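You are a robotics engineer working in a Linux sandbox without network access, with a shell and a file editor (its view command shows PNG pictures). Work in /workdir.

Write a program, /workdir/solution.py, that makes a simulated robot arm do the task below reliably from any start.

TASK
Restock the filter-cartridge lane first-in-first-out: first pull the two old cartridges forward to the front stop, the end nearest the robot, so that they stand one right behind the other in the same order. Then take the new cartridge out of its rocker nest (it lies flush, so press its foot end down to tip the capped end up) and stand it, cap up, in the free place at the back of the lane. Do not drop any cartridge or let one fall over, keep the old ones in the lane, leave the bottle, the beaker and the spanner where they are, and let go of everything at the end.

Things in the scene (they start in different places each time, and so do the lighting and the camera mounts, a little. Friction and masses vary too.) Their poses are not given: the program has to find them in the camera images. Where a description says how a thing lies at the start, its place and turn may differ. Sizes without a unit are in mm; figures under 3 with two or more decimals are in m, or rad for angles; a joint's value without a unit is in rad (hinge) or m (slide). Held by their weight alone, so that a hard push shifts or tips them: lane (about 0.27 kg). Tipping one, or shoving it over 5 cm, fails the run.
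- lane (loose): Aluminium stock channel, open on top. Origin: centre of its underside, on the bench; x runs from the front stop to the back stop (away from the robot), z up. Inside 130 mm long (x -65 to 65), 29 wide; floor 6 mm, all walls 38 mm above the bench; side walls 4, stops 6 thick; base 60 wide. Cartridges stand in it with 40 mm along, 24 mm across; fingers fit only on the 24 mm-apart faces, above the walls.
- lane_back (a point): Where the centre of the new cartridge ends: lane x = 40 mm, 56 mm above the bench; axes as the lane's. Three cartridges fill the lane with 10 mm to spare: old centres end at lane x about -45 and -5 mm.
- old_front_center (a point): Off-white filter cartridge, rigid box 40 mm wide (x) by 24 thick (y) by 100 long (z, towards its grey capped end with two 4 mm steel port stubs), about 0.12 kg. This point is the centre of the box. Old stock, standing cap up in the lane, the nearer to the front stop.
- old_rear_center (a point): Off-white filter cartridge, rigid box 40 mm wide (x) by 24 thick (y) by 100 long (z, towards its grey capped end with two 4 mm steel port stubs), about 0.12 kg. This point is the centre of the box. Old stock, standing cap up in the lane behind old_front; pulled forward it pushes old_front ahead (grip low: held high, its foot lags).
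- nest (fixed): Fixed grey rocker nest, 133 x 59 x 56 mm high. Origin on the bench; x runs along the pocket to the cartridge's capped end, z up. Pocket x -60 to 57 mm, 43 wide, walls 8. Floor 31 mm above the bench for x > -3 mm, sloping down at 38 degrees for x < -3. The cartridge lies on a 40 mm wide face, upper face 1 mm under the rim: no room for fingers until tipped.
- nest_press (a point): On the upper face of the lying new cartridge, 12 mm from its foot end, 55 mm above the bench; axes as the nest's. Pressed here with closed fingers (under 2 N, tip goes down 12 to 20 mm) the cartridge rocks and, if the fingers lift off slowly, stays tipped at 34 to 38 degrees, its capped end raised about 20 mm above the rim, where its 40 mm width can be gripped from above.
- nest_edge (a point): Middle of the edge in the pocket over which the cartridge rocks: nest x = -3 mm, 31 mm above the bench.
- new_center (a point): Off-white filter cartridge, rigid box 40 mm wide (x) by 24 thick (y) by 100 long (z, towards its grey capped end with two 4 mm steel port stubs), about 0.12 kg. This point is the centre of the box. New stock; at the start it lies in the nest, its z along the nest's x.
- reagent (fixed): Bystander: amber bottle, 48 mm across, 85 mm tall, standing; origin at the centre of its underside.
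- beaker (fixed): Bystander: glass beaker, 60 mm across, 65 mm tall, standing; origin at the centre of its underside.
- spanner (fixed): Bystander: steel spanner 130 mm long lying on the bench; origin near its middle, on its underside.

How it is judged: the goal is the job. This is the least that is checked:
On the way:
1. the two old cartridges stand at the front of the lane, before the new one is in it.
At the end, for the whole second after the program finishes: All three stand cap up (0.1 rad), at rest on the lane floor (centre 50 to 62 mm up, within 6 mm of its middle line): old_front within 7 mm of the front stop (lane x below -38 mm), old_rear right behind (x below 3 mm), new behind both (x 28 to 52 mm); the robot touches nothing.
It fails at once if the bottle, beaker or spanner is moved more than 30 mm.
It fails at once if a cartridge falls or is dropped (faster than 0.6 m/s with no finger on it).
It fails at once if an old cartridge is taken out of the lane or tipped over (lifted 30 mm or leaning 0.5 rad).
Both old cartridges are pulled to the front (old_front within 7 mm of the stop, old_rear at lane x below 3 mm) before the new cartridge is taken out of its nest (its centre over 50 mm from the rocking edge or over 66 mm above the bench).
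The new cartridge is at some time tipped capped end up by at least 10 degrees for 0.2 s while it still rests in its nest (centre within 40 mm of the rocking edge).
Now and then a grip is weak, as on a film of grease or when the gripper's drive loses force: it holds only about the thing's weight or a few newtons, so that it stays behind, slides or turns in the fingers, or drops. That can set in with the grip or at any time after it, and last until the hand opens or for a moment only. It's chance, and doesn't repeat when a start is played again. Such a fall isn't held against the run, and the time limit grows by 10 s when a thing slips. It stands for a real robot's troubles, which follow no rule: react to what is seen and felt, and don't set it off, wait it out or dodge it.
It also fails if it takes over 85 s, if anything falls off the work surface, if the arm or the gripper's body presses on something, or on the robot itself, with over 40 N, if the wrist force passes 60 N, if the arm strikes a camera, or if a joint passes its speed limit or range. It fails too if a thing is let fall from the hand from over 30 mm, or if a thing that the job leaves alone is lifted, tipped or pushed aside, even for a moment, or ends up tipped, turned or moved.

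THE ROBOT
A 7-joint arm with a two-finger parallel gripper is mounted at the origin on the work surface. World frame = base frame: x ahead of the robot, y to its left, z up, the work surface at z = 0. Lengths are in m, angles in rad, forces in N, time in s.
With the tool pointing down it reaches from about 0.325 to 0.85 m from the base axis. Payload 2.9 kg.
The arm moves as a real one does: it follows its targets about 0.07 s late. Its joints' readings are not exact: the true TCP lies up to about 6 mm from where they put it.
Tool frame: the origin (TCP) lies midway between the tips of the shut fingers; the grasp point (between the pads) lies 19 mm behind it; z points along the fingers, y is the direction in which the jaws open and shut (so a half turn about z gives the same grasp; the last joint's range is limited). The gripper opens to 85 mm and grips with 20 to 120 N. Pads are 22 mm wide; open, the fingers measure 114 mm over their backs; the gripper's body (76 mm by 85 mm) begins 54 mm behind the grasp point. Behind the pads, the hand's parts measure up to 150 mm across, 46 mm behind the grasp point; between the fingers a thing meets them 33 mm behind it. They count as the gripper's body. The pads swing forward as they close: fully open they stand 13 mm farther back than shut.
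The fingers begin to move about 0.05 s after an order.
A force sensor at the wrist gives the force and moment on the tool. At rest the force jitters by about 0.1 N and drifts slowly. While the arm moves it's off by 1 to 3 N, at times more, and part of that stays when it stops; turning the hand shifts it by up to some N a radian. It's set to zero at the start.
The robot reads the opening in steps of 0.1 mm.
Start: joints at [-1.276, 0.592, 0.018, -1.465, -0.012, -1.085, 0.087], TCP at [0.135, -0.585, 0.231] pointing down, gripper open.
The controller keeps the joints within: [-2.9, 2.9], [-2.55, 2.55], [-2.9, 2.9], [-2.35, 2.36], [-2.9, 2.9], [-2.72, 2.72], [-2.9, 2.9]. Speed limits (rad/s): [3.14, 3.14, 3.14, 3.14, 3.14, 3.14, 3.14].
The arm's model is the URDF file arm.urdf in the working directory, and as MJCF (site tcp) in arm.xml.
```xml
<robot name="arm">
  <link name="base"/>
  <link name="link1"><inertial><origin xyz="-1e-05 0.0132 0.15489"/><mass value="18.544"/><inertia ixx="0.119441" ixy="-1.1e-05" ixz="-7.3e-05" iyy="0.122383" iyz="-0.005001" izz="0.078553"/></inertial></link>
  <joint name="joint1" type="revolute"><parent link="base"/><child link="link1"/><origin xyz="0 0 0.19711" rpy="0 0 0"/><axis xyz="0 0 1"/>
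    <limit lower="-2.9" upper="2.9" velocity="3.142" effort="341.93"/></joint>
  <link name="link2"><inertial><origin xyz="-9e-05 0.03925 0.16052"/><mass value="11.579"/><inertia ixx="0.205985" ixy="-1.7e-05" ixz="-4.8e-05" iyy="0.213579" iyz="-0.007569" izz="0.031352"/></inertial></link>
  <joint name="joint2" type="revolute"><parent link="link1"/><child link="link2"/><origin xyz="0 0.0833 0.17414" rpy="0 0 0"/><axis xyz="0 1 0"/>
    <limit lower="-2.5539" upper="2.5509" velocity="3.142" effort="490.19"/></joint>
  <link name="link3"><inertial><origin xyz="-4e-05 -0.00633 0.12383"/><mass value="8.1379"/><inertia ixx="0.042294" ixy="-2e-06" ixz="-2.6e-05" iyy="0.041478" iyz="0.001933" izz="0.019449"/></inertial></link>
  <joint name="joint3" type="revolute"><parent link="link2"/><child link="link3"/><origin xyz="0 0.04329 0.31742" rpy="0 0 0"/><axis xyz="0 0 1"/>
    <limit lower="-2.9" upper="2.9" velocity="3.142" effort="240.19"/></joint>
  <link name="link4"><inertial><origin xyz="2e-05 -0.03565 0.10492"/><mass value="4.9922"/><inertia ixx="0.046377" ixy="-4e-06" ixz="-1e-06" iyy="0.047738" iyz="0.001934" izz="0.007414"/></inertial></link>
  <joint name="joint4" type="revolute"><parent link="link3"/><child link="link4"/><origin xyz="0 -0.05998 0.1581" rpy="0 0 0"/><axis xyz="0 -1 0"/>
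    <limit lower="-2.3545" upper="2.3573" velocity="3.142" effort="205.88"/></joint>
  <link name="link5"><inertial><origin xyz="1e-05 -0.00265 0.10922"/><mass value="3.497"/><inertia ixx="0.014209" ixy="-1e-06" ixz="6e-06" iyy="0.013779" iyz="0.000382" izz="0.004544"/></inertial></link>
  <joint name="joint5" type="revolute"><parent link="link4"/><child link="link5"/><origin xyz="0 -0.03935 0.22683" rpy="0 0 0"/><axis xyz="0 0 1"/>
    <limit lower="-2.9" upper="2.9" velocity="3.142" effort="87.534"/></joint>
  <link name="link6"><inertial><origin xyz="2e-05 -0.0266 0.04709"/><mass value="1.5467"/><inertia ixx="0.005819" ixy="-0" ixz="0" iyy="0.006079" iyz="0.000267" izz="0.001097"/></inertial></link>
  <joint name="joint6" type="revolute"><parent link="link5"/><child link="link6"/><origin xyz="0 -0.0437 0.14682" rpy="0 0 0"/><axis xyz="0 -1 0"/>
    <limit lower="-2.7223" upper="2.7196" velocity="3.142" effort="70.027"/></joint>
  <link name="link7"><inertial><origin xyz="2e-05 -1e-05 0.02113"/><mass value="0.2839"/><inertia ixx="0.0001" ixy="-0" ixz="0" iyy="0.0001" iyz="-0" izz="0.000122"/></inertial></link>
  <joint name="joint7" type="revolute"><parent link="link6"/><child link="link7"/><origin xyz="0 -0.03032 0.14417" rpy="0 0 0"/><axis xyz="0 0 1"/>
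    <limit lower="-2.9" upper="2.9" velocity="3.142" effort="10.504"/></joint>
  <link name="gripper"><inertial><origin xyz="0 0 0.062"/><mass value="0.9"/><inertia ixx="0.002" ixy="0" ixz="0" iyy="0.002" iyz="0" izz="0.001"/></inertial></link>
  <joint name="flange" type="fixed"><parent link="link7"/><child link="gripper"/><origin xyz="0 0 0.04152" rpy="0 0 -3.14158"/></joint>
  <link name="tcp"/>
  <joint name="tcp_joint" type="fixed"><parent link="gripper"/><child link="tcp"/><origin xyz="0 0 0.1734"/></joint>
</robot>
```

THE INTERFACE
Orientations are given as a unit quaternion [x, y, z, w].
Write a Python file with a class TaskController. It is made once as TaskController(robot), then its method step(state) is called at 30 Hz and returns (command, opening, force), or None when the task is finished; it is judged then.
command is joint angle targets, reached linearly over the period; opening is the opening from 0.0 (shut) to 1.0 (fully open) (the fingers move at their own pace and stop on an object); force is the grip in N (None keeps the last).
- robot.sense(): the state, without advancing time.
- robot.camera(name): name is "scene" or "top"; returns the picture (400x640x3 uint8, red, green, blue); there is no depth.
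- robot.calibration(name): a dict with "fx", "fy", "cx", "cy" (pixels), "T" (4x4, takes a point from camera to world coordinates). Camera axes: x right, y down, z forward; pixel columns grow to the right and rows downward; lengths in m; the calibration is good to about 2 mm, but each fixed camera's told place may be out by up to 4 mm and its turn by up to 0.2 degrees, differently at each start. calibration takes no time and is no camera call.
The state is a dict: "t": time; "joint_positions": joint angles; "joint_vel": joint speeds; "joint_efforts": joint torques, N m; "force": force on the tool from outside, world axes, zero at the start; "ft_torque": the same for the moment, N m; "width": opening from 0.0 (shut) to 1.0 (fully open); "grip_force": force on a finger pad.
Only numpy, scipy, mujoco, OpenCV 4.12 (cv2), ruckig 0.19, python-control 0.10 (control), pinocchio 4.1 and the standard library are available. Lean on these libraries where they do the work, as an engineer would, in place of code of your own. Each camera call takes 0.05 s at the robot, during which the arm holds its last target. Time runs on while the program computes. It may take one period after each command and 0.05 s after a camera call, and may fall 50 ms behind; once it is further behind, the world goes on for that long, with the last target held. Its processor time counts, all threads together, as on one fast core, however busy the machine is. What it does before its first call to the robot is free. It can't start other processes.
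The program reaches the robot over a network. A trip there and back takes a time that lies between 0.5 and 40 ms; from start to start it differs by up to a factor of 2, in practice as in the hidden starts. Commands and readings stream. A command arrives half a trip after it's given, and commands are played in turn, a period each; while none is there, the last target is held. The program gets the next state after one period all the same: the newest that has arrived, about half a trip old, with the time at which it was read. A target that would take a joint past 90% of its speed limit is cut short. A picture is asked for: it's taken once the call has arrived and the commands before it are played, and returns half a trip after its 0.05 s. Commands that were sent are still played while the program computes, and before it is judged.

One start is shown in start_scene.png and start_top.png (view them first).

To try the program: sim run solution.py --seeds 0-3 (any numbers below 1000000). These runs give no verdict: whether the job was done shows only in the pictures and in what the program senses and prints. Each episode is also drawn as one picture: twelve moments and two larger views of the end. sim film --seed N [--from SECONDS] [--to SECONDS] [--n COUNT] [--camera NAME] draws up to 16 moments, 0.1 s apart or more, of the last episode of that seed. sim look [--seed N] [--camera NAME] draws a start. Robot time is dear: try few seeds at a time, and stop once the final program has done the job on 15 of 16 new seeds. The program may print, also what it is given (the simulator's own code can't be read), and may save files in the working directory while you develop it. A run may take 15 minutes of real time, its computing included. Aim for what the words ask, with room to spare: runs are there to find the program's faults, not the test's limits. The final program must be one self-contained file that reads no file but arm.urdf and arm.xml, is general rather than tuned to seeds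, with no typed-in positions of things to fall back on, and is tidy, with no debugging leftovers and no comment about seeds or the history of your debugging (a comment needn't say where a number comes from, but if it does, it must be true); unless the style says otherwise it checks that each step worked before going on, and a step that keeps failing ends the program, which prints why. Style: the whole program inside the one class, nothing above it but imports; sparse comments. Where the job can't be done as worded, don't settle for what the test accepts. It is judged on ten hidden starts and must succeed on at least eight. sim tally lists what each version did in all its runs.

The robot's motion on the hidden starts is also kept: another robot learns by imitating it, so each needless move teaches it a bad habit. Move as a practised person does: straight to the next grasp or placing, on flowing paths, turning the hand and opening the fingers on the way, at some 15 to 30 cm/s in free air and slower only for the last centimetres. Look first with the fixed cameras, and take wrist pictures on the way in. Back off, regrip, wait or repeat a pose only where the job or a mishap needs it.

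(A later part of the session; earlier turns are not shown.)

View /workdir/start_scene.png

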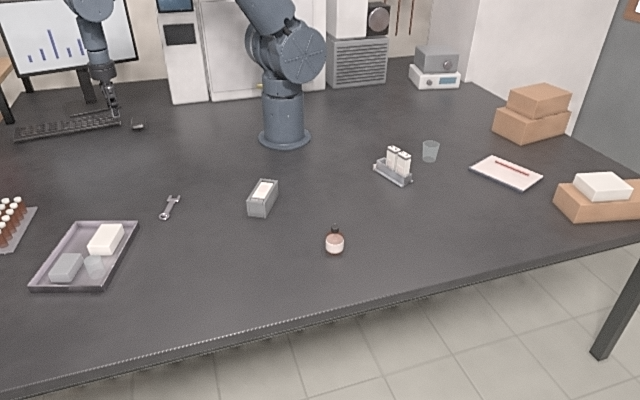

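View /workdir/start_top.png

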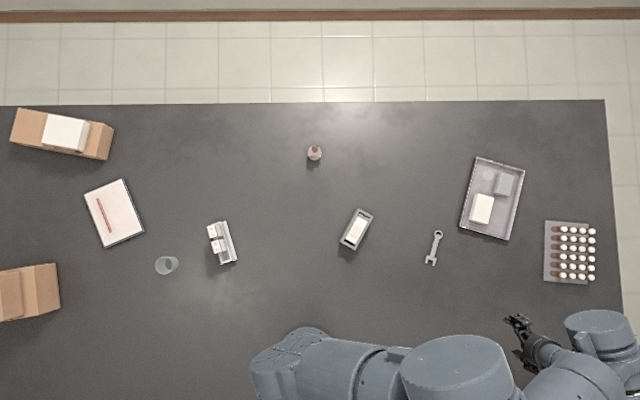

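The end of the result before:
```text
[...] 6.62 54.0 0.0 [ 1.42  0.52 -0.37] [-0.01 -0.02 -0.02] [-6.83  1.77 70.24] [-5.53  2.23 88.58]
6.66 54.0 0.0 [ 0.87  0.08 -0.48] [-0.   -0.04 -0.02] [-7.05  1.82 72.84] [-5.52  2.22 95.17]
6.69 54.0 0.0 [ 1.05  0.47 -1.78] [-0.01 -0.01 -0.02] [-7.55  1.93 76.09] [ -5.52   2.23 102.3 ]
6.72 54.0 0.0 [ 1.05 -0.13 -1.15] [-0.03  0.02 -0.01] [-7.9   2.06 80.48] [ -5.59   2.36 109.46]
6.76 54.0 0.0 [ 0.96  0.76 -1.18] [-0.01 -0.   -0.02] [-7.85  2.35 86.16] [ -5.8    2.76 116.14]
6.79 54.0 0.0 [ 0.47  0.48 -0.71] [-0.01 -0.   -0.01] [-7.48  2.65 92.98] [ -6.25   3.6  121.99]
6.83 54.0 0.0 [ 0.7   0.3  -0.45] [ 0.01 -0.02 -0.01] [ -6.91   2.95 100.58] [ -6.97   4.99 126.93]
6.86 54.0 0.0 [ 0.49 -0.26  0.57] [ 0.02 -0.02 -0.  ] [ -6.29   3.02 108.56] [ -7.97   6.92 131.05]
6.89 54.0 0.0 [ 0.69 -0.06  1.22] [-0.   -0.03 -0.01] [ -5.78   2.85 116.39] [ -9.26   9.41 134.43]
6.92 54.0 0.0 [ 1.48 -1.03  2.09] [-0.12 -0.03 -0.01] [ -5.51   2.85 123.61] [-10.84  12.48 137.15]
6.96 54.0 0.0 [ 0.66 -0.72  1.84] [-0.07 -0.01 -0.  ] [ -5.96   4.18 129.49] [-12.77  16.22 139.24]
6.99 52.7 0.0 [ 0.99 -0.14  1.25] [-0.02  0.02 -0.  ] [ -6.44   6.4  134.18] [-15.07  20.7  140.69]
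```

```bash
cd /workdir && cat > dev/t8.py <<'E'
import sys,pickle,glob;sys.path.insert(0,'.')
from solution import *
np.set_printoptions(precision=2,suppress=True,linewidth=200)
v=TaskController(None)
for f in sorted(glob.glob("data/p_*.pkl")):
    g=pickle.load(open(f,"rb"))
    for i,(who,name,col,st,a) in enumerate(g["pics"]):
        if name!="scene" or who not in("tip_new","pull_forward","check_lane") or a["lane"] is None: continue
        if who=="pull_forward" and st["joint_positions"] is not None:
            v.bias=a["bias"];v.state=st
            if v.felt()[2,3]<.1: continue
        for k,x in a.items(): setattr(v,k,x)
        v.state=st;v.colour=col;v.front_was=-0.013
        view=(v.cameras[name],cv2.cvtColor(col,cv2.COLOR_RGB2GRAY).astype(np.float32))
        import io,contextlib
        with contextlib.redirect_stdout(io.StringIO()):
            if who!="check_lane": v.see_olds([view])
        nest,hand=v.solid(v.nest,v.NEST),v.hand_now()
        window = v.solid(v.lane_pose(), np.array([[-0.11, -0.03, 0, 0.071, 0.03, 0.11]]))
        ex=[[.04,0,0]] if who=="check_lane" else np.zeros((0,3))
        m=[v.misfit(view,window,v.lane_solid(v.lane,np.r_[o,ex]),nest,hand) for o in [v.olds]+[[[-0.054,0,-t],[r,0,0]] for t in(.42,.6) for r in (v.olds[1,0],.01)]]
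        print(f[7:12],who,round(st["t"],1),v.olds[1,0].round(4),np.round(m),round(min(m[1:])/m[0],2))
E
python dev/t8.py
```

```text
42434 tip_new 10.1 -0.0044 [215. 310. 605. 339. 625.] 1.44
42434 check_lane 22.9 -0.0043 [347. 406. 459. 429. 473.] 1.17
42704 tip_new 9.6 -0.0024 [ 586.  944. 1096.  959. 1120.] 1.61
42704 check_lane 39.1 -0.0035 [ 981. 1196. 1225. 1206. 1242.] 1.22
42769 tip_new 9.8 -0.0033 [295. 290. 396. 303. 409.] 0.99
42769 check_lane 23.9 -0.0033 [490. 488. 507. 501. 521.] 1.0
43596 tip_new 9.1 -0.0044 [381. 413. 534. 445. 557.] 1.09
43596 check_lane 24.8 -0.0045 [417. 440. 496. 462. 513.] 1.05
43672 tip_new 9.4 -0.0051 [347. 399. 479. 407. 488.] 1.15
43672 check_lane 41.4 -0.0033 [626. 621. 632. 639. 651.] 0.99
44207 tip_new 9.5 -0.005 [291. 348. 411. 356. 420.] 1.2
44207 tip_new 18.6 -0.0054 [280. 320. 390. 329. 400.] 1.14
44207 check_lane 36.5 -0.0051 [620. 666. 701. 679. 714.] 1.08
44998 tip_new 10.5 -0.0065 [ 402.  508. 1000.  534. 1020.] 1.27
44998 check_lane 64.9 -0.0047 [621. 720. 805. 765. 852.] 1.16
45800 tip_new 9.3 -0.0039 [ 625.  910. 1035.  946. 1068.] 1.46
45800 check_lane 22.0 -0.0039 [ 782. 1008. 1105. 1029. 1131.] 1.29
46401 pull_forward 7.5 0.0294 [450. 415. 543. 429. 557.] 0.92
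46401 tip_new 13.7 0.0029 [607. 587. 704. 578. 694.] 0.95
46401 pull_forward 46.6 0.0053 [570. 620. 632. 622. 633.] 1.09
46401 check_lane 49.0 -0.005 [947. 959. 981. 959. 979.] 1.01
```

```bash
cd /workdir && cp solution.py dev/solution_before_tidy.py && cat > /tmp/e.py <<'E'
exec(open('dev/ed.py').read())
import re
# debugging prints
s=re.sub(r'(?m)^ *for g, \(trust, pose\) in zip\(gains, rivals\): print\("DBG.*\n','',s)
s=re.sub(r'(?m)^ *print\("DBG.*\n','',s)
s=s.replace("p, misfit = self.fit(","p, _ = self.fit(").replace("shift, misfit = self.fit(","shift, _ = self.fit(")
rep('''        moving = hand[:12] if len(steps) and any((scene(x + step)[2] != hand).any() for step in steps[:1]) else self.NOTHING
        uv = self.project(camera, np.concatenate([focus, moving]) if window is None else window).reshape(-1, 2)
''','''        if window is None:
            window = focus if len(focus) else hand[:12]
        uv = self.project(camera, window).reshape(-1, 2)
''')
rep('''        return self.state["grip_force"] < 0.5 * self.GRIP
''','''        return self.state["grip_force"] < 0.7 * self.GRIP
''')
rep('''            if i > 12 and np.linalg.norm(push) > 14:''','''            if i > 12 and min(np.linalg.norm(push), np.linalg.norm(forces[-1])) > 14:''')
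cut('    def take(self','    def release(self','''    def take(self, size, carry, pose=None):
        """Grips the new cartridge and does carry(). After a mishap, what is still held is put back;
        a grip that was weak at lift-off is then renewed."""
        for _ in range(3):
            yield from self.grip(size, pose)
            gripped = self.q
            try:
                return (yield from carry())
            except self.Mishap as reason:
                pose = self.forward(gripped)
                if abs(self.width() - size) < 0.003:
                    yield from self.put_back(pose)
                if not isinstance(reason, self.WeakGrip):
                    raise
            print(f"Weak grip at {self.state['t']:.1f} s; gripping again.")
            yield from self.release(size + 0.024, size + 0.016)
            yield from self.move([(pose, 0.05, 0)], touch=0)
        raise self.Mishap("the grip stays weak")

    def put_back(self, pose):
        here, legs = self.commanded(), []
        if np.linalg.norm((here - pose)[:3, 3]) > 0.025:
            height = max(here[2, 3] + 0.01, pose[2, 3] + 0.07)
            legs = [(self.at_height(here, height), 0.1, 0.01), (self.at_height(pose, height), 0.2, 0.02),
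                    (self.raised(pose, 0.025), 0.1, 0)]
        yield from self.move(legs + [(pose, 0.03, 0)], touch=len(legs))

''')
rep('''    def blend(self''','''    def at_height(self, pose, z):
        return self.raised(pose, z - pose[2, 3])

    def blend(self''')
rep("self.raised(here, self.CLEAR_HEIGHT - here[2, 3])","self.at_height(here, self.CLEAR_HEIGHT)",0)
rep("self.raised(pose, self.CLEAR_HEIGHT - pose[2, 3])","self.at_height(pose, self.CLEAR_HEIGHT)")
rep('''        raise self.Mishap("the cartridge does not stand upright")''','''        yield from self.release(size + 0.022, size + 0.014)
        raise self.Mishap("the cartridge does not stand upright")''')
cut('''        """Sets down what is still held''','''        if self.width() > 0.015:''','''        """Opens the hand, swings out of the top camera's way and looks for the new cartridge."""
''')
cut('''        self.see_hand(self.picture("scene"))
        yield from self.grip(0.024, grasp)''','    def tip_new','''        self.see_hand(self.picture("scene"))
        unloaded = self.state["force"][2]
        yield from self.grip(0.024, grasp)
        moments, lifts, end = [], [], None

        def ended():
            # The wrist moment is far quieter than the force. A cartridge that turns in the fingers
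            # stands on its foot again and pushes the hand up.
            nonlocal end
            along, _, z = np.linalg.solve(lane, self.felt()[:, 3])[:3]
            moments.append(-self.state["ft_torque"] @ lane[:3, 1])
            lifts.append(self.state["force"][2] - unloaded if z > self.HOLD_HEIGHT + 0.002 else 0)
            if self.weak():
                end = "weak"
            elif 0 < along < x - 0.012 and min(lifts[-3:]) > 0.5:
                end = "turned"
            elif along < 0 and min(moments[-2:]) > np.median(moments[-14:-3]) + 0.13:
                end = "stop"
            return end is not None

        height, slow = self.HOLD_HEIGHT + 0.003, min(0.005, x - 0.003)
        yield from self.move([(self.downward(lane, x, y, height), 0.025, 0.001),
                              (self.downward(lane, slow, 0, height), 0.055, 0),
                              (self.downward(lane, -0.011, 0, height - 0.002), 0.022, 0)], until=ended)
        yield from self.give_way(lane[:3, 0], 0)
        if end == "turned":
            yield from self.move([(self.blend(self.commanded(), self.raised(grasp, 0.002), 0.6), 0.05, 0)])
        yield from self.release(0.054, 0.04)
        if end == "stop":
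            self.olds = np.array([[-0.045, 0, 0], [-0.005, 0, 0]])
            return
        yield from self.rise()
        view = self.picture("scene")
        self.see_olds([view])
        if self.front_toppled(view):
            raise self.DeadEnd("the front cartridge has tipped onto the stop")
        if not self.olds_at_front():
            raise self.Mishap("the old cartridges did not come to the front stop")

''')
rep('''    def see_lean(''','''    def front_toppled(self, view):
        nest, hand = self.solid(self.nest, self.NEST), self.hand_now()
        window = self.solid(self.lane_pose(), np.array([[-0.11, -0.03, 0, 0.071, 0.03, 0.11]]))
        rows = [self.olds] + [[[-0.054, 0, -lean], self.olds[1]] for lean in (0.42, 0.6)]
        misfits = [self.misfit(view, window, self.lane_solid(self.lane, row), nest, hand) for row in rows]
        return min(misfits[1:]) < 0.94 * misfits[0]

    def see_lean(''')
rep('''    DT = 1 / 30''','''    class DeadEnd(Exception):
        pass

    DT = 1 / 30''')
rep('''        except self.Mishap as reason:
            print(f"Giving up''','''        except (self.Mishap, self.DeadEnd) as reason:
            print(f"Giving up''')
save()
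E
python /tmp/e.py && grep -n DBG solution.py; cat > dev/t9.py <<'E'
import sys,pickle,glob;sys.path.insert(0,'.')
from solution import *
np.set_printoptions(precision=2,suppress=True,linewidth=200)
v=TaskController(None)
for f in sorted(glob.glob("data/p_*.pkl")):
    g=pickle.load(open(f,"rb"))
    for i,(who,name,col,st,a) in enumerate(g["pics"]):
        if who!="check_lane": continue
        for k,x in a.items(): setattr(v,k,x)
        v.state=st;v.colour=col
        view=(v.cameras[name],cv2.cvtColor(col,cv2.COLOR_RGB2GRAY).astype(np.float32))
        v.picture=lambda n:view
        ms=[];om=TaskController.misfit
        v.misfit=lambda *a:(ms.append(om(v,*a)),ms[-1])[1]
        print(f[7:12],v.check_lane(),np.round(ms),round(ms[0]/ms[1],2))
E
python dev/t9.py; awk 'length>120' solution.py | wc -l
```

```text
42434 True [256. 576.] 0.45
42704 True [719. 927.] 0.78
42769 True [353. 648.] 0.54
43596 True [301. 477.] 0.63
43672 True [346. 584.] 0.59
44207 True [449. 683.] 0.66
44998 True [453. 764.] 0.59
45800 True [545. 853.] 0.64
46401 True [658. 706.] 0.93
40
```

```bash
cd /workdir && cat > /tmp/e.py <<'E'
exec(open('dev/ed.py').read())
rep("misfits[0] < misfits[1] and","misfits[0] < 0.9 * misfits[1] and")
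rep('''        moments, lifts, end = [], [], None
''','''        height, slow = self.felt()[2, 3] + 0.003, min(0.005, x - 0.003)
        moments, lifts, end = [], [], None
''')
rep('''        height, slow = self.HOLD_HEIGHT + 0.003, min(0.005, x - 0.003)
''','')
rep("if z > self.HOLD_HEIGHT + 0.002 else 0","if z > height - 0.0015 else 0")
save()
E
python /tmp/e.py; awk 'length>120{print NR": "$0}' solution.py
```

```text
81:             self.solid(pose @ self.frame(x, y, 0.006 + 0.05 * np.cos(lean) + 0.02 * abs(np.sin(lean)), 0, lean), self.CARTRIDGE)
363:         lane, lane_misfit = self.fit(views, lane_scene, np.r_[rough[:2] - apart, rough[:2] + apart, rough[2], -0.013, 0, 0, 0.04, 0, 0],
393:             self.empty[name] = np.where(self.silhouette(self.cameras[name], pocket, 0), 0.75 * np.median(grey[v, u]), grey)
403:         for pose, end, half, height, room in ((self.nest, 0.066, 0.026, 0.056, 0.068), (self.lane_pose(), 0.068, 0.016, 0.038, 0.07),
416:         return np.cross(point - self.cameras["scene"]["eye"], [0, 0, 1]) / np.linalg.norm((point - self.cameras["scene"]["eye"])[:2])
421:         shift, _ = self.fit([view], lambda p, _: (self.NOTHING, things, hand + p), np.zeros(3), [0.004, 0.004, 0], (1.5, 1.0, 0.5, 0))
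434:                    key=lambda x: sum(self.misfit(view, window, self.lane_solid(self.lane, olds(x, 0)), nest, hand) for view in views))
436:         p, _ = self.fit(views, lambda p, _: (self.lane_solid(p[:3], olds(*p[3:])), nest, hand), np.r_[self.lane, rear, 0],
478:         moved = np.concatenate([self.lane_solid(self.lane, self.olds)[len(self.LANE):], self.olds_were, self.hand_now()])
490:                   (np.linalg.inv(self.lane_pose()), np.array([[-0.071, -0.0185, 0, 0.071, 0.0185, 0.038], [-0.065, -0.012, 0, 0.015, 0.012, 0.106]])))
509:         _, _, stats, centres = cv2.connectedComponentsWithStats(cv2.morphologyEx((brighter > 0).astype(np.uint8), cv2.MORPH_OPEN, None))
518:         ways = ((1, (0.012, 0.012), (0, 0), (0, 0)), (1, (0.02, 0.02), (0, 0), (quarter, quarter)), (1, (0.05, 0.05), (quarter, quarter), (0, 0)),
519:                 (0.9, (0.015, 0.095), (0, quarter), (-0.3, 0.3)), (0.87, (0.015, 0.095), (0, quarter), (0.3, np.pi - 0.3)))
523:                 best = differential_evolution(lambda p: -score(self.resting(*p)), bounds, strategy="rand1bin", maxiter=150, popsize=24, tol=3e-3,
524:                                               mutation=(0.3, 0.7), recombination=0.9, seed=0, polish=False, vectorized=True, updating="deferred")
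525:                 found.append((-best.fun * trust, trust, best.x, np.minimum(np.ptp(bounds, axis=1), [0.004] * 3 + [0.1] * 3)))
526:         rivals = [(1, pose) for pose in (slot, self.nest @ self.in_nest(0, 0), self.nest @ self.in_nest(self.TIPPED, -0.002))]
530:                 p, _ = self.fit(views, lambda p, _: (self.solid(self.resting(*p)[0], self.CARTRIDGE), things, self.NOTHING), guess, spread)
536:                        - self.misfit(view, window, self.solid(pose, self.CARTRIDGE), things, self.NOTHING) for view in views)
597:         knots = np.c_[poses[:, :3, 3], self.TURN_RADIUS * (Rotation.from_matrix(poses[:, :3, :3]) * origin.inv()).as_rotvec()]
630:         joints = gaussian_filter1d(np.column_stack([np.interp(clock, slowed, j) for j in joints.T]), 1.3, 0, mode="nearest", radius=2)
741:             yield from self.move([(self.raised(here, 0.003), 0.06, 0), (self.at_height(here, self.CLEAR_HEIGHT), 0.2, 0)])
750:         yield from self.move(legs + [(self.raised(grasp, 0.012), 0.16, 0), (grasp, 0.06, 0)], fingers={len(legs) - 1: 0.058})
796:         yield from self.move(legs + [(at(-0.034, 0.066), 0.18, 0), (at(-0.035, 0.057), 0.04, 0.002), (at(-0.042, 0.049), 0.03, 0.003),
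802:         yield from self.move([(self.raised(self.commanded(), 0.006), 0.025, 0), (at(-0.042, 0.066), 0.1, 0.005), (at(-0.038, 0.086), 0.1, 0.015),
820:                 cost = 1000 * max(0.004 - gap, 0) + abs(tilt + rise - np.pi / 4) + 15 * abs(station - stations[0]) + 30 * max(sunk, 0)
830:         options += [(cost + 3, pose, True) for cost, pose in self.fallen_grasps(size, [0], (0, 0.015, -0.015, 0.03, -0.03, 0.04, -0.04))]
834:             if self.effort(way) < np.inf and any(self.effort(way + [place @ hold]) < np.inf for place in self.free_places(hold, lying)):
851:         crowded = cv2.blur((self.busy["scene"] | self.silhouette(self.cameras["scene"], self.fixtures(), 1)).astype(np.float32), (17, 31))
854:             poses = self.resting(0, 0, 0, self.lane[2] + side * np.pi / 2, np.pi / 2 * (not lying), np.arange(4) * np.pi / 2)
862:                     + 12 * np.maximum(obstacles[:, 3] + extra - cdist(xy, obstacles[:, :2]), 0).max(1) + 0.3 * crowded[v, u]
880:         legs = [(self.blend(self.new, lifted, 0.07), 0.035, 0), (lifted, 0.18, 0.02), (over, self.FAST, 0.04), (self.raised(place, 0.018), 0.16, 0)]
882:             touched = yield from self.move(legs + [(self.raised(place, 0.004), 0.03, 0), (self.raised(place, -0.012), 0.014, 0)],
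889:                 self.new = self.frame(*(self.new @ [0, 0, -0.05, 1])[:2], 0.05, np.arctan2(self.new[1, 0], self.new[0, 0]))
895:             legs = [(self.raised(self.new, 0.025 + 0.06 * lying), 0.08, 0.01), (self.raised(place, 0.02 + 0.1 * lying), 0.12, 0.004),
906:         yield from self.move([(self.blend(self.commanded(), grasp, 0.85) @ pads, self.FAST, 0.01), (grasp @ pads, 0.12, 0)],
922:         p, _ = self.fit([view], lambda p, _: (self.solid(self.frame(*p[:2], self.new[2, 3], yaw), self.CARTRIDGE), things, hand + [*p[2:], 0]),
942:         trials = [np.r_[slide, turn, 0, self.lane] for slide in (0, 0.007, 0.014, 0.021) for turn in np.linspace(-0.3, 0.3, 7)]
963:             yield from self.move(legs + [(slot(x, y, 0.048), 0.06, 0.003), (slot(x, y, 0.035), 0.025, 0), (slot(0.04, y, 0.01), 0.055, 0),
988:         misfits = [self.misfit(view, full, boxes, nest, hand) for boxes in (full, self.lane_solid(self.lane, self.olds))]
```

```bash
cd /workdir && cat > /tmp/e.py <<'E'
exec(open('dev/ed.py').read())
cut('''        return np.concatenate([self.solid(pose, self.LANE)] + [''','    def in_nest','''        parts = [self.solid(pose, self.LANE)]
        for x, y, lean in np.reshape(olds, (-1, 3)):
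            z = 0.006 + 0.05 * np.cos(lean) + 0.02 * abs(np.sin(lean))
            parts.append(self.solid(pose @ self.frame(x, y, z, 0, lean), self.CARTRIDGE))
        return np.concatenate(parts)

''')
cut('''        lane, lane_misfit = self.fit(''','''        if max(nest_misfit''','''        guess = np.r_[rough[:2] - apart, rough[:2] + apart, rough[2], -0.013, 0, 0, 0.04, 0, 0]
        lane, lane_misfit = self.fit(views, lane_scene, guess, [0.02] * 4 + [0.2] + [0.02, 0.001, 0] * 2, blurs)
''')
rep('''            self.empty[name] = np.where(self.silhouette(self.cameras[name], pocket, 0), 0.75 * np.median(grey[v, u]), grey)''',
'''            opening = self.silhouette(self.cameras[name], pocket, 0)
            self.empty[name] = np.where(opening, 0.75 * np.median(grey[v, u]), grey)''')
cut('''        points = [self.clutter]''','''            xy = np.mgrid[-end''','''        lane, points = self.lane_pose(), [self.clutter]
        for pose, end, half, height, room in ((self.nest, 0.066, 0.026, 0.056, 0.068),
                                              (lane, 0.068, 0.016, 0.038, 0.07),
                                              (lane @ self.frame(-0.025), 0.038, 0.01, 0.11, 0.085)):
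''')
cut('''        return np.cross(point - self.cameras''','''    def see_hand''','''        across = np.cross(point - self.cameras["scene"]["eye"], [0, 0, 1])
        return across / np.linalg.norm(across)

''')
rep('''hand + p), np.zeros(3), [0.004, 0.004, 0], (1.5, 1.0, 0.5, 0))''','''hand + p),
                            np.zeros(3), [0.004, 0.004, 0], (1.5, 1.0, 0.5, 0))''')
cut('''        window = self.solid(self.lane_pose(), np.array([[-0.071, -0.03''','''    def olds_at_front''','''        def scene(p, _):
            return self.lane_solid(p[:3], olds(*p[3:])), nest, hand

        window = self.solid(self.lane_pose(), np.array([[-0.071, -0.03, 0, 0.071, 0.03, 0.11]]))
        start = min((np.r_[self.lane, rear, 0] for rear in np.arange(-0.005, 0.046, 0.01)),
                    key=lambda p: sum(self.misfit(view, window, *scene(p, 0)) for view in views))
        spread = [0.002, 0.002, 0] if len(views) == 1 else [0.01, 0.01, 0.1]
        blurs = (1.5, 1.2) * (len(views) - 1) + (1.2, 0.8, 0.5, 0)
        p, _ = self.fit(views, scene, start, spread + [0.004, 0.001], blurs)
        self.lane, self.olds = np.r_[p[:2], p[2] if abs(p[2] - self.lane[2]) > 0.03 else self.lane[2]], olds(*p[3:])

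''')
rep('''        moved = np.concatenate([self.lane_solid(self.lane, self.olds)[len(self.LANE):], self.olds_were, self.hand_now()])''',
'''        olds = self.lane_solid(self.lane, self.olds)[len(self.LANE):]
        moved = np.concatenate([olds, self.olds_were, self.hand_now()])''')
cut('''
        solids = ((np.linalg.inv(self.nest)''','''
        def score(poses):
            points = inside''','''        stocked = np.array([[-0.071, -0.0185, 0, 0.071, 0.0185, 0.038], [-0.065, -0.012, 0, 0.015, 0.012, 0.106]])
        solids = ((np.linalg.inv(self.nest), self.NEST[1:]), (np.linalg.inv(self.lane_pose()), stocked))
''')
rep('''        _, _, stats, centres = cv2.connectedComponentsWithStats(cv2.morphologyEx((brighter > 0).astype(np.uint8), cv2.MORPH_OPEN, None))''',
'''        blobs = cv2.morphologyEx((brighter > 0).astype(np.uint8), cv2.MORPH_OPEN, None)
        _, _, stats, centres = cv2.connectedComponentsWithStats(blobs)''')
cut('''        ways = ((1,''','''        gains = [trust''','''        ways = ((1, (0.012, 0.012), (0, 0), (0, 0)),
                (1, (0.02, 0.02), (0, 0), (quarter, quarter)),
                (1, (0.05, 0.05), (quarter, quarter), (0, 0)),
                (0.9, (0.015, 0.095), (0, quarter), (-0.3, 0.3)),
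                (0.87, (0.015, 0.095), (0, quarter), (0.3, np.pi - 0.3)))
        for x, y in spots or [slot[:2, 3]]:
            for trust, z, rise, roll in ways:
                bounds = [(x - 0.045, x + 0.045), (y - 0.045, y + 0.045), z, (-np.pi, np.pi), rise, roll]
                best = differential_evolution(lambda p: -score(self.resting(*p)), bounds, strategy="rand1bin",
                                              maxiter=150, popsize=24, tol=3e-3, mutation=(0.3, 0.7), recombination=0.9,
                                              seed=0, polish=False, vectorized=True, updating="deferred")
                spread = np.minimum(np.ptp(bounds, axis=1), [0.004] * 3 + [0.1] * 3)
                found.append((-best.fun * trust, trust, best.x, spread))

        def scene(pose):
            return self.solid(pose, self.CARTRIDGE), things, self.NOTHING

        rivals = [(1, slot), (1, self.nest @ self.in_nest(0, 0)), (1, self.nest @ self.in_nest(self.TIPPED, -0.002))]
        for _, trust, start, spread in sorted(found, key=lambda item: -item[0])[:4]:
            reversed_start = start * [1, 1, 1, 1, -1, -1] + [0, 0, 0, np.pi, 0, 0]
            for guess in (start, reversed_start)[:1 + (start[4] < 1)]:
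                p, _ = self.fit(views, lambda p, _: scene(self.resting(*p)[0]), guess, spread)
                rivals.append((trust * (1 if p[4] > -0.15 else 0.9), self.resting(*p)[0]))

        def gain(pose):
            window = self.solid(self.frame(*pose[:3, 3]), np.array([[-0.06, -0.06, -0.05, 0.06, 0.06, 0.05]]))
            return sum(self.misfit(view, window, self.NOTHING, things, self.NOTHING)
                       - self.misfit(view, window, *scene(pose)) for view in views)

''')
rep("as ranges of (height, rise, roll); the freer","as (trust, range of height, of rise, of roll); the freer")
rep('''        knots = np.c_[poses[:, :3, 3], self.TURN_RADIUS * (Rotation.from_matrix(poses[:, :3, :3]) * origin.inv()).as_rotvec()]''',
'''        turns = (Rotation.from_matrix(poses[:, :3, :3]) * origin.inv()).as_rotvec()
        knots = np.c_[poses[:, :3, 3], self.TURN_RADIUS * turns]''')
rep('''        joints = gaussian_filter1d(np.column_stack([np.interp(clock, slowed, j) for j in joints.T]), 1.3, 0, mode="nearest", radius=2)''',
'''        joints = np.column_stack([np.interp(clock, slowed, j) for j in joints.T])
        joints = gaussian_filter1d(joints, 1.3, 0, mode="nearest", radius=2)''')
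rep('''0.06, 0), (self.at_height(here, self.CLEAR_HEIGHT), 0.2, 0)])''','''0.06, 0),
                                  (self.at_height(here, self.CLEAR_HEIGHT), 0.2, 0)])''')
rep('''(grasp, 0.06, 0)], fingers={len(legs) - 1: 0.058})''','''(grasp, 0.06, 0)],
                             fingers={len(legs) - 1: 0.058})''')
cut('''        yield from self.move(legs + [(at(-0.034, 0.066)''','''        self.new = self.nest @''','''        press = [(at(-0.034, 0.066), 0.18, 0), (at(-0.035, 0.057), 0.04, 0.002), (at(-0.042, 0.049), 0.03, 0.003),
                 (at(-0.044, 0.042 - deeper), 0.03, 0)]
        yield from self.move(legs + press, fingers={len(legs) - 1: 0.0})
''')
cut('''        yield from self.move([(self.raised(self.commanded(), 0.006)''','''    def fallen_grasps''','''        legs = [(self.raised(self.commanded(), 0.006), 0.025, 0), (at(-0.042, 0.066), 0.1, 0.005),
                (at(-0.038, 0.086), 0.1, 0.015), (at(0.018, 0.08), 0.12, 0.02), (at(0.018, 0.06), 0.05, 0)]
        yield from self.move(legs, fingers={2: 0.062}, touch=4)

''')
rep('''cost = 1000 * max(0.004 - gap, 0) + abs(tilt + rise - np.pi / 4) + 15 * abs(station - stations[0]) + 30 * max(sunk, 0)''',
'''cost = (1000 * max(0.004 - gap, 0) + abs(tilt + rise - np.pi / 4)
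                        + 15 * abs(station - stations[0]) + 30 * max(sunk, 0))''')
cut('''        options = [(cost, pose, False)''','''        for _, pose, lying''','''        righting = self.fallen_grasps(size, tilts, (0.028, 0.038, 0.018, 0.008))
        laying = self.fallen_grasps(size, [0], (0, 0.015, -0.015, 0.03, -0.03, 0.04, -0.04))
        options = [(cost, pose, False) for cost, pose in righting] + [(cost + 3, pose, True) for cost, pose in laying]
''')
rep('''            if self.effort(way) < np.inf and any(self.effort(way + [place @ hold]) < np.inf for place in self.free_places(hold, lying)):''',
'''            if self.reachable(way) and any(self.reachable(way + [p @ hold]) for p in self.free_places(hold, lying)):''')
cut('''    def effort(self''','''    def plan(''','''    def reachable(self, poses):
        """Whether the hand can pass through the poses with the joints in range and the wrist well above the bench."""
        q = self.q
        for a, b in zip([self.commanded()] + poses, poses):
            for share in np.linspace(0.125, 1, 8):
                q = self.inverse(self.blend(a, b, share), q, 3)
                if not self.within_limits(q, 0.1) or self.data.xpos[4:7, 2].min() < 0.22:
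                    return False
        return True

''')
rep("self.effort([p @ hold]) < np.inf","self.reachable([p @ hold])")
rep("self.effort([place @ np.linalg.inv(ref)]) == np.inf","not self.reachable([place @ np.linalg.inv(ref)])")
rep("self.effort([grasp]) == np.inf","not self.reachable([grasp])")
rep('''        crowded = cv2.blur((self.busy["scene"] | self.silhouette(self.cameras["scene"], self.fixtures(), 1)).astype(np.float32), (17, 31))''',
'''        crowded = self.busy["scene"] | self.silhouette(self.cameras["scene"], self.fixtures(), 1)
        crowded = cv2.blur(crowded.astype(np.float32), (17, 31))''')
rep('''            outwards = side * lane[:3, 1]
            poses = self.resting(0, 0, 0, self.lane[2] + side * np.pi / 2, np.pi / 2 * (not lying), np.arange(4) * np.pi / 2)''',
'''            outwards, heading = side * lane[:3, 1], self.lane[2] + side * np.pi / 2
            poses = self.resting(0, 0, 0, heading, np.pi / 2 * (not lying), np.arange(4) * np.pi / 2)''')
rep('''.max(1) + 0.3 * crowded[v, u]
                    + 3 *''','''.max(1)
                    + 0.3 * crowded[v, u] + 3 *''')
cut('''        legs = [(self.blend(self.new, lifted, 0.07)''','''            if lying:''','''        legs = [(self.blend(self.new, lifted, 0.07), 0.035, 0), (lifted, 0.18, 0.02), (over, self.FAST, 0.04)]
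        for _ in range(3):
            lowering = [(self.raised(place, 0.018), 0.16, 0), (self.raised(place, 0.004), 0.03, 0),
                        (self.raised(place, -0.012), 0.014, 0)]
            touched = yield from self.move(legs + lowering, ref, touch=len(legs), holding=size)
''')
rep('''                self.new = self.frame(*(self.new @ [0, 0, -0.05, 1])[:2], 0.05, np.arctan2(self.new[1, 0], self.new[0, 0]))''',
'''                foot = self.new @ [0, 0, -0.05, 1]
                self.new = self.frame(*foot[:2], 0.05, np.arctan2(self.new[1, 0], self.new[0, 0]))''')
rep('''0.08, 0.01), (self.raised(place, 0.02 + 0.1 * lying), 0.12, 0.004),
                    (self.raised(place, 0.018), 0.12, 0)]''','''0.08, 0.01),
                    (self.raised(place, 0.02 + 0.1 * lying), 0.12, 0.004)]''')
cut('''        yield from self.move([(self.blend(self.commanded(), grasp, 0.85)''','''        return grasp''','''        legs = [(self.blend(self.commanded(), grasp, 0.85) @ pads, self.FAST, 0.01), (grasp @ pads, 0.12, 0)]
        yield from self.move(legs, pads, fingers={1: 0.056})
''')
cut('''        p, _ = self.fit([view], lambda p, _: (self.solid(self.frame(*p[:2], self.new''','''        self.new = self.frame(*p[:2]''','''
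        def scene(p, _):
            return self.solid(self.frame(*p[:2], self.new[2, 3], yaw), self.CARTRIDGE), things, hand + [*p[2:], 0]

        p, _ = self.fit([view], scene, np.r_[tool[:2, 3], 0, 0], [0.004, 0.004, 0.002, 0.002], (1.2, 0.8, 0.5, 0))
''')
rep('''(0, 0.007, 0.014, 0.021) for turn''','''(0, 0.007, 0.014, 0.021)
                  for turn''')
cut('''            yield from self.move(legs + [(slot(x, y, 0.048)''','''            self.new = self.felt() @ ref''','''            lowering = [(slot(x, y, 0.048), 0.06, 0.003), (slot(x, y, 0.035), 0.025, 0),
                        (slot(0.04, y, 0.01), 0.055, 0), (slot(0.04, y, 0.002), 0.012, 0)]
            yield from self.move(legs + lowering, ref, touch=len(legs) + 1, holding=0.024)
''')
cut('''        full = self.lane_solid(self.lane, row(p))''','''    def stock_new''','''        full, short = self.lane_solid(self.lane, row(p)), self.lane_solid(self.lane, self.olds)
        seen = self.misfit(view, full, full, nest, hand) < 0.9 * self.misfit(view, full, short, nest, hand)
        return seen and 0.028 < p[4] < 0.052

''')
rep('''                             [0.002 * touched''','''                        [0.002 * touched''')
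rep('''                             np.r_[self.lane[:2], self.olds[1, :2]''','''                        np.r_[self.lane[:2], self.olds[1, :2]''')
save()
E
python /tmp/e.py; awk 'length>120{print NR": "$0}' solution.py; grep -n effort solution.py; python -m pyflakes solution.py 2>&1 | head; python dev/t9.py; sed -n 745,1075p solution.py
```

```text
42434 True [256. 576.] 0.45
42704 True [719. 927.] 0.78
42769 True [353. 648.] 0.54
43596 True [301. 477.] 0.63
43672 True [346. 584.] 0.59
44207 True [449. 683.] 0.66
44998 True [453. 764.] 0.59
45800 True [545. 853.] 0.64
46401 False [658. 706.] 0.93
    def route(self, above):
        """Legs from wherever the hand is, over everything on the bench, to the pose above."""
        here, legs = self.commanded(), []
        if here[2, 3] < self.CLEAR_HEIGHT - 0.01:
            here = self.at_height(here, self.CLEAR_HEIGHT)
            legs.append((here, self.FAST, 0.03))
        middle = self.blend(here, above, 0.5)
        radius = np.linalg.norm(middle[:2, 3])
        if radius < 0.43 and np.linalg.norm(above[:2, 3] - here[:2, 3]) > 0.3:
            middle[:2, 3] *= 0.46 / radius
            legs.append((middle, self.FAST, 0.3))
        return legs + [(above, self.FAST, 0.04)]

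    def rise(self):
        here = self.commanded()
        if here[2, 3] < self.CLEAR_HEIGHT - 0.01:
            yield from self.move([(self.raised(here, 0.003), 0.06, 0),
                                  (self.at_height(here, self.CLEAR_HEIGHT), 0.2, 0)])

    # ---- the job

    def pull_forward(self):
        """Draws the rear cartridge along, just off the floor, until the front one is felt to meet the stop."""
        lane, (x, y, _) = self.lane_pose(), self.olds[1]
        legs = self.route(self.downward(lane, x, y, self.CLEAR_HEIGHT))
        grasp = self.downward(lane, x, y, self.HOLD_HEIGHT)
        yield from self.move(legs + [(self.raised(grasp, 0.012), 0.16, 0), (grasp, 0.06, 0)],
                             fingers={len(legs) - 1: 0.058})
        self.see_hand(self.picture("scene"))
        unloaded = self.state["force"][2]
        yield from self.grip(0.024, grasp)
        height, slow = self.felt()[2, 3] + 0.003, min(0.005, x - 0.003)
        moments, lifts, end = [], [], None

        def ended():
            # The wrist moment is far quieter than the force. A cartridge that turns in the fingers
            # stands on its foot again and pushes the hand up.
            nonlocal end
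            along, _, z = np.linalg.solve(lane, self.felt()[:, 3])[:3]
            moments.append(-self.state["ft_torque"] @ lane[:3, 1])
            lifts.append(self.state["force"][2] - unloaded if z > height - 0.0015 else 0)
            if self.weak():
                end = "weak"
            elif 0 < along < x - 0.012 and min(lifts[-3:]) > 0.5:
                end = "turned"
            elif along < 0 and min(moments[-2:]) > np.median(moments[-14:-3]) + 0.13:
                end = "stop"
            return end is not None

        yield from self.move([(self.downward(lane, x, y, height), 0.025, 0.001),
                              (self.downward(lane, slow, 0, height), 0.055, 0),
                              (self.downward(lane, -0.011, 0, height - 0.002), 0.022, 0)], until=ended)
        yield from self.give_way(lane[:3, 0], 0)
        if end == "turned":
            yield from self.move([(self.blend(self.commanded(), self.raised(grasp, 0.002), 0.6), 0.05, 0)])
        yield from self.release(0.054, 0.04)
        if end == "stop":
            self.olds = np.array([[-0.045, 0, 0], [-0.005, 0, 0]])
            return
        yield from self.rise()
        view = self.picture("scene")
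        self.see_olds([view])
        if self.front_toppled(view):
            raise self.DeadEnd("the front cartridge has tipped onto the stop")
        if not self.olds_at_front():
            raise self.Mishap("the old cartridges did not come to the front stop")

    def tip_new(self, deeper):
        """Presses the foot end down along its own arc, then brings the open fingers astride the raised end."""
        def at(x, z):
            return self.downward(self.nest, x, 0, z)

        legs = self.route(at(-0.034, self.CLEAR_HEIGHT))
        press = [(at(-0.034, 0.066), 0.18, 0), (at(-0.035, 0.057), 0.04, 0.002), (at(-0.042, 0.049), 0.03, 0.003),
                 (at(-0.044, 0.042 - deeper), 0.03, 0)]
        yield from self.move(legs + press, fingers={len(legs) - 1: 0.0})
        self.new = self.nest @ self.in_nest(self.TIPPED, -0.002)
        view = self.picture("scene")
        self.see_hand(view)
        self.see_olds([view])
        legs = [(self.raised(self.commanded(), 0.006), 0.025, 0), (at(-0.042, 0.066), 0.1, 0.005),
                (at(-0.038, 0.086), 0.1, 0.015), (at(0.018, 0.08), 0.12, 0.02), (at(0.018, 0.06), 0.05, 0)]
        yield from self.move(legs, fingers={2: 0.062}, touch=4)

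    def fallen_grasps(self, size, tilts, stations):
        """Grasps across a lying or leaning cartridge, as (cost, pose), best first; the hand tilts towards the cap."""
        axis, obstacles, grasps = self.new[:3, 2], self.obstacles(), []
        heading, rise = np.arctan2(axis[1], axis[0]), np.arcsin(axis[2])
        for tilt in tilts:
            for station in stations:
                pose = self.frame(*(self.new[:3, 3] + station * axis), heading, np.pi + tilt) @ self.frame(z=0.006)
                in_nest = np.all(np.abs(np.linalg.solve(self.nest, pose[:, 3])[:2]) < [0.075, 0.03])
                sunk = 0.056 * in_nest + 0.004 + 0.011 * np.sin(tilt) - pose[2, 3]
                if sunk > 0.016:
                    continue
                pose = self.raised(pose, max(sunk, 0))
                hand = self.hand_solid(pose, size + 0.018)
                points = np.concatenate([hand.reshape(-1, 3), hand.mean(1)])
                gap = np.maximum(cdist(points[:, :2], obstacles[:, :2]) - 0.008, points[:, 2:] - obstacles[:, 2]).min()
                cost = (1000 * max(0.004 - gap, 0) + abs(tilt + rise - np.pi / 4)
                        + 15 * abs(station - stations[0]) + 30 * max(sunk, 0))
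                grasps += [(cost, pose), (cost, pose @ self.frame(yaw=np.pi))]
        return sorted(grasps, key=lambda grasp: grasp[0])

    def reach_fallen(self):
        """Brings the open fingers astride a cartridge that lies or leans somewhere. Gives its size between
        them, and whether it must first be laid down elsewhere because it cannot be righted from here."""
        size = 0.04 if abs(self.new[2, 0]) < abs(self.new[2, 1]) else 0.024
        tilts = np.unique(np.maximum(np.radians([45, 33]) - np.arcsin(self.new[2, 2]), 0))
        righting = self.fallen_grasps(size, tilts, (0.028, 0.038, 0.018, 0.008))
        laying = self.fallen_grasps(size, [0], (0, 0.015, -0.015, 0.03, -0.03, 0.04, -0.04))
        options = [(cost, pose, False) for cost, pose in righting] + [(cost + 3, pose, True) for cost, pose in laying]
        for _, pose, lying in sorted(options, key=lambda option: option[0]):
            legs = self.route(self.at_height(pose, self.CLEAR_HEIGHT))
            way, hold = [leg[0] for leg in legs] + [pose], np.linalg.inv(self.new) @ pose
            if self.reachable(way) and any(self.reachable(way + [p @ hold]) for p in self.free_places(hold, lying)):
                break
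        else:
            raise self.Mishap("the cartridge lies where it cannot be gripped")
        yield from self.move(legs + [(self.raised(pose, 0.032), 0.14, 0)], fingers={0: size + 0.022})
        self.see_hand(self.picture("scene"))
        if (yield from self.move([(self.raised(pose, 0.022), 0.04, 0.004), (pose, 0.025, 0)], touch=0)):
            if self.felt()[2, 3] > pose[2, 3] + 0.008:
                raise self.Mishap("the fingers landed on something")
            yield from self.move([(self.raised(self.commanded(), 0.004), 0.04, 0)])
        return size, lying

    def free_places(self, hold, lying):
        """Free places for the cartridge on either side of the lane, best first: standing with the
        hand leaning away from the lane, or lying with the cap pointing away from it."""
        lane, obstacles, places = self.lane_pose(), self.obstacles(), []
        slot, extra = (lane @ [0.04, 0, 0, 1])[:2], 0.03 * lying
        crowded = self.busy["scene"] | self.silhouette(self.cameras["scene"], self.fixtures(), 1)
        crowded = cv2.blur(crowded.astype(np.float32), (17, 31))
        for side in (-1, 1):
            outwards, heading = side * lane[:3, 1], self.lane[2] + side * np.pi / 2
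            poses = self.resting(0, 0, 0, heading, np.pi / 2 * (not lying), np.arange(4) * np.pi / 2)
            pose = poses[((poses @ hold)[:, :3, 2] @ ([0, 0, 1] if lying else outwards)).argmin()]
            points = np.mgrid[-0.15:0.12:19j, 0.1 + extra:0.175 + extra:6j].reshape(2, -1).T @ [lane[:3, 0], outwards]
            points += lane[:3, 3] - [0, 0, self.lowest(pose)]
            xy = points[:, :2]
            wrist = np.linalg.norm(xy + 0.28 * outwards[:2], axis=1)
            u, v = np.rint(self.project(self.cameras["scene"], points)).astype(int).T
            cost = (np.linalg.norm(xy - self.new[:2, 3], axis=1) + 1.5 * np.linalg.norm(xy - slot, axis=1)
                    + 12 * np.maximum(obstacles[:, 3] + extra - cdist(xy, obstacles[:, :2]), 0).max(1)
                    + 0.3 * crowded[v, u] + 3 * np.maximum(np.abs(wrist - 0.57) - 0.15, 0)
                    + 10 * np.maximum(np.abs(np.linalg.norm(xy, axis=1) - 0.55) - 0.16, 0))
            pose[:3, 3] = points[cost.argmin()]
            places.append((cost.min(), pose))
        return [pose for cost, pose in sorted(places, key=lambda place: place[0]) if cost < 1.1]

    def set_down(self, size, lying):
        """Lifts the gripped cartridge and stands (or lays) it on the bench, still gripped."""
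        hold = np.linalg.inv(self.new) @ self.commanded()
        ref = np.linalg.inv(hold)
        place = next((p for p in self.free_places(hold, lying) if self.reachable([p @ hold])), None)
        if place is None:
            raise self.Mishap("no free place for the cartridge is in reach")
        height = max(self.tallest_between(self.new, place, 0.055) + 0.07, self.new[2, 3] + 0.04, 0.085)
        lifted = self.frame(*(0.02 * self.new[:2, 2]), height + 0.008 - self.new[2, 3]) @ self.new
        over = self.blend(lifted, place, 0.9)
        over[:3, 3] = *place[:2, 3], height
        legs = [(self.blend(self.new, lifted, 0.07), 0.035, 0), (lifted, 0.18, 0.02), (over, self.FAST, 0.04)]
        for _ in range(3):
            lowering = [(self.raised(place, 0.018), 0.16, 0), (self.raised(place, 0.004), 0.03, 0),
                        (self.raised(place, -0.012), 0.014, 0)]
            touched = yield from self.move(legs + lowering, ref, touch=len(legs), holding=size)
            if lying:
                self.new = place
                return
            self.new = self.see_lean(ref, touched)
            if self.new[2, 2] > np.cos(0.14) and self.lowest(self.new) < 0.004:
                foot = self.new @ [0, 0, -0.05, 1]
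                self.new = self.frame(*foot[:2], 0.05, np.arctan2(self.new[1, 0], self.new[0, 0]))
                return
            print("The cartridge has moved in the fingers; righting it.")
            ref = np.linalg.inv(self.felt()) @ self.new
            if not self.reachable([place @ np.linalg.inv(ref)]):
                place, lying = self.free_places(np.linalg.inv(ref), True)[0], True
            legs = [(self.raised(self.new, 0.025 + 0.06 * lying), 0.08, 0.01),
                    (self.raised(place, 0.02 + 0.1 * lying), 0.12, 0.004)]
        yield from self.release(size + 0.022, size + 0.014)
        raise self.Mishap("the cartridge does not stand upright")

    def swivel(self):
        """Lets go of the standing cartridge and turns the hand about its top, onto the wide faces."""
        grasp, pads = self.downward(self.new, 0, 0, 0.014), self.frame(z=-0.019)
        if not self.reachable([grasp]):
            grasp = grasp @ self.frame(yaw=np.pi)
        yield from self.release(self.STROKE, 0.058)
        legs = [(self.blend(self.commanded(), grasp, 0.85) @ pads, self.FAST, 0.01), (grasp @ pads, 0.12, 0)]
        yield from self.move(legs, pads, fingers={1: 0.056})
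        return grasp

    def reach_standing(self):
        grasp = self.downward(self.new, 0, 0, 0.014)
        legs = self.route(self.raised(grasp, 0.075))
        yield from self.move(legs + [(self.raised(grasp, 0.012), 0.14, 0), (grasp, 0.05, 0)], fingers={0: 0.066})
        self.see_hand(self.picture("scene"))
        return grasp

    def see_hold(self):
        """Pose, in the tool frame, of the cartridge that has just been gripped where it stands."""
        view = self.picture("scene")
        things, hand, tool = self.fixtures(), self.hand_now(), self.felt()
        yaw = np.arctan2(tool[1, 0], tool[0, 0])

        def scene(p, _):
            return self.solid(self.frame(*p[:2], self.new[2, 3], yaw), self.CARTRIDGE), things, hand + [*p[2:], 0]

        p, _ = self.fit([view], scene, np.r_[tool[:2, 3], 0, 0], [0.004, 0.004, 0.002, 0.002], (1.2, 0.8, 0.5, 0))
        self.new = self.frame(*p[:2], self.new[2, 3], yaw)
        self.bias[:2] += tool[:2, 1] * ((p[:2] - tool[:2, 3]) @ tool[:2, 1])
        return np.linalg.inv(self.felt()) @ self.new

    def see_slip(self, ref):
        """Gives ref anew for a cartridge that may have slid or turned in the fingers above the lane."""
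        view = self.picture("scene")
        nest, hand, tool = self.solid(self.nest, self.NEST), self.hand_now(), self.felt()
        across = self.across_view(tool[:3, 3])

        def slipped(slide, turn):
            return self.frame(z=slide - 0.015, pitch=turn) @ self.frame(z=0.015) @ ref

        def scene(p, _):
            held = self.solid(tool @ slipped(*p[:2]), self.CARTRIDGE) + p[2] * across
            return np.concatenate([held, self.lane_solid(p[3:], self.olds)]), nest, hand

        window = self.solid(tool @ ref, np.array([[-0.045, -0.015, -0.08, 0.045, 0.015, 0.055]]))
        trials = [np.r_[slide, turn, 0, self.lane] for slide in (0, 0.007, 0.014, 0.021)
                  for turn in np.linspace(-0.3, 0.3, 7)]
        start = min(trials, key=lambda p: self.misfit(view, window, *scene(p, 0)))
        p, _ = self.fit([view], scene, start, [0.004, 0.05, 0.002, 0.002, 0.002, 0])
        self.bias += p[2] * across
        self.lane = p[3:]
        return slipped(*p[:2])

    def insert(self):
        """Carries the cartridge in from the side, behind the old ones, and lowers it into the free place."""
        ref = self.see_hold()
        start = self.commanded() @ ref
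        flip = np.pi * (self.downward(self.lane_pose(), 0, 0, 0)[:3, 0] @ self.lane_pose()[:3, 0] < 0)

        def slot(x, y, foot):
            return self.lane_pose() @ self.frame(x, y, foot + 0.05, flip)

        beside = slot(0.052, np.copysign(0.05, np.linalg.solve(self.lane_pose(), start)[1, 3]), 0)
        foot = max(self.tallest_between(start, beside, 0.03) + 0.02, 0.068)
        legs = [(self.raised(start, 0.004), 0.035, 0), (self.raised(start, foot - self.lowest(start)), 0.2, 0.03),
                (self.raised(beside, foot), 0.22, 0.03), (slot(0.046, 0, 0.068), 0.16, 0.012)]
        for x, y in ((0.04, 0), (0.038, 0), (0.038, 0.0025), (0.038, -0.0025), (0.034, 0)):
            lowering = [(slot(x, y, 0.048), 0.06, 0.003), (slot(x, y, 0.035), 0.025, 0),
                        (slot(0.04, y, 0.01), 0.055, 0), (slot(0.04, y, 0.002), 0.012, 0)]
            yield from self.move(legs + lowering, ref, touch=len(legs) + 1, holding=0.024)
            self.new = self.felt() @ ref
            if self.lowest(self.new) < 0.012:
                return
            ref, legs = self.see_slip(ref), []
            self.new = self.felt() @ ref
            if self.lowest(self.new) < 0.02 and self.new[2, 2] > 0.98:
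                return
            print("The cartridge met the lane's rim; trying again.")
            yield from self.move([(self.raised(self.commanded(), 0.01), 0.04, 0)])
        raise self.Mishap("the cartridge does not enter the lane")

    def check_lane(self):
        """True if the new cartridge is seen standing in the lane; measures the old ones too."""
        view = self.picture("scene")
        nest, hand = self.solid(self.nest, self.NEST), self.hand_now()

        def row(p):
            return np.array([[p[2] - 0.04, 0, 0], [p[2], p[3], 0], [p[4], p[5], 0]])

        p, _ = self.fit([view], lambda p, _: (self.lane_solid([*p[:2], self.lane[2]], row(p)), nest, hand),
                        np.r_[self.lane[:2], self.olds[1, :2], 0.04, 0], [0.002, 0.002] + [0.003, 0.001] * 2)
        self.lane[:2], self.olds = p[:2], row(p)[:2]
        full, short = self.lane_solid(self.lane, row(p)), self.lane_solid(self.lane, self.olds)
        seen = self.misfit(view, full, full, nest, hand) < 0.9 * self.misfit(view, full, short, nest, hand)
        return seen and 0.028 < p[4] < 0.052

    def stock_new(self, attempt):
        """Takes the new cartridge from wherever it is into the lane; True once it is seen there."""
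        in_lane, in_nest = (np.linalg.solve(base, self.new) for base in (self.lane_pose(), self.nest))
        upright = self.new[2, 2] > 0.97
        if not (upright and abs(in_lane[0, 3] - 0.04) < 0.02 and abs(in_lane[1, 3]) < 0.01):
            if upright:
                grasp = yield from self.reach_standing()
            else:
                if np.linalg.norm(in_nest[:3, 3] - [0, 0, 0.043]) < 0.012 and abs(in_nest[2, 2]) < 0.12:
                    yield from self.tip_new(min(0.0015 * attempt, 0.003))
                    if not self.olds_at_front():
                        return False
                    size, lying = 0.04, False
                else:
                    size, lying = yield from self.reach_fallen()
                yield from self.take(size, lambda: self.set_down(size, lying))
                if self.new[2, 2] < 0.5:
                    yield from self.release(size + 0.022, size + 0.014)
                    return False
                grasp = yield from self.swivel()
            yield from self.take(0.024, self.insert, grasp)
            yield from self.release(0.05, 0.034)
            yield from self.rise()
        if not self.check_lane():
            raise self.Mishap("the new cartridge is not seen in the lane")
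        return True

    def recover(self):
        """Opens the hand, swings out of the top camera's way and looks for the new cartridge."""
        if self.width() > 0.015:
            yield from self.release(min(self.width() + 0.025, self.STROKE), min(self.width() + 0.015, 0.08))
        bearing = np.arctan2(self.new[1, 3], self.new[0, 3])
        aside = self.downward(self.frame(yaw=bearing + np.copysign(0.65, bearing)), 0.44, 0, 0.2)
        yield from self.move(self.route(aside))
        self.new = self.find_new()

    def restock(self):
        self.survey()
        stocked, mishaps = False, 0
        for _ in range(10):
            pulling = not self.olds_at_front()
            if stocked and not pulling:
                print("Done: the lane is restocked.")
                return
            try:
                if pulling:
                    yield from self.pull_forward()
                else:
                    stocked = yield from self.stock_new(mishaps)
            except self.Mishap as reason:
                print(f"Mishap at {self.state['t']:.1f} s: {reason}.")
```

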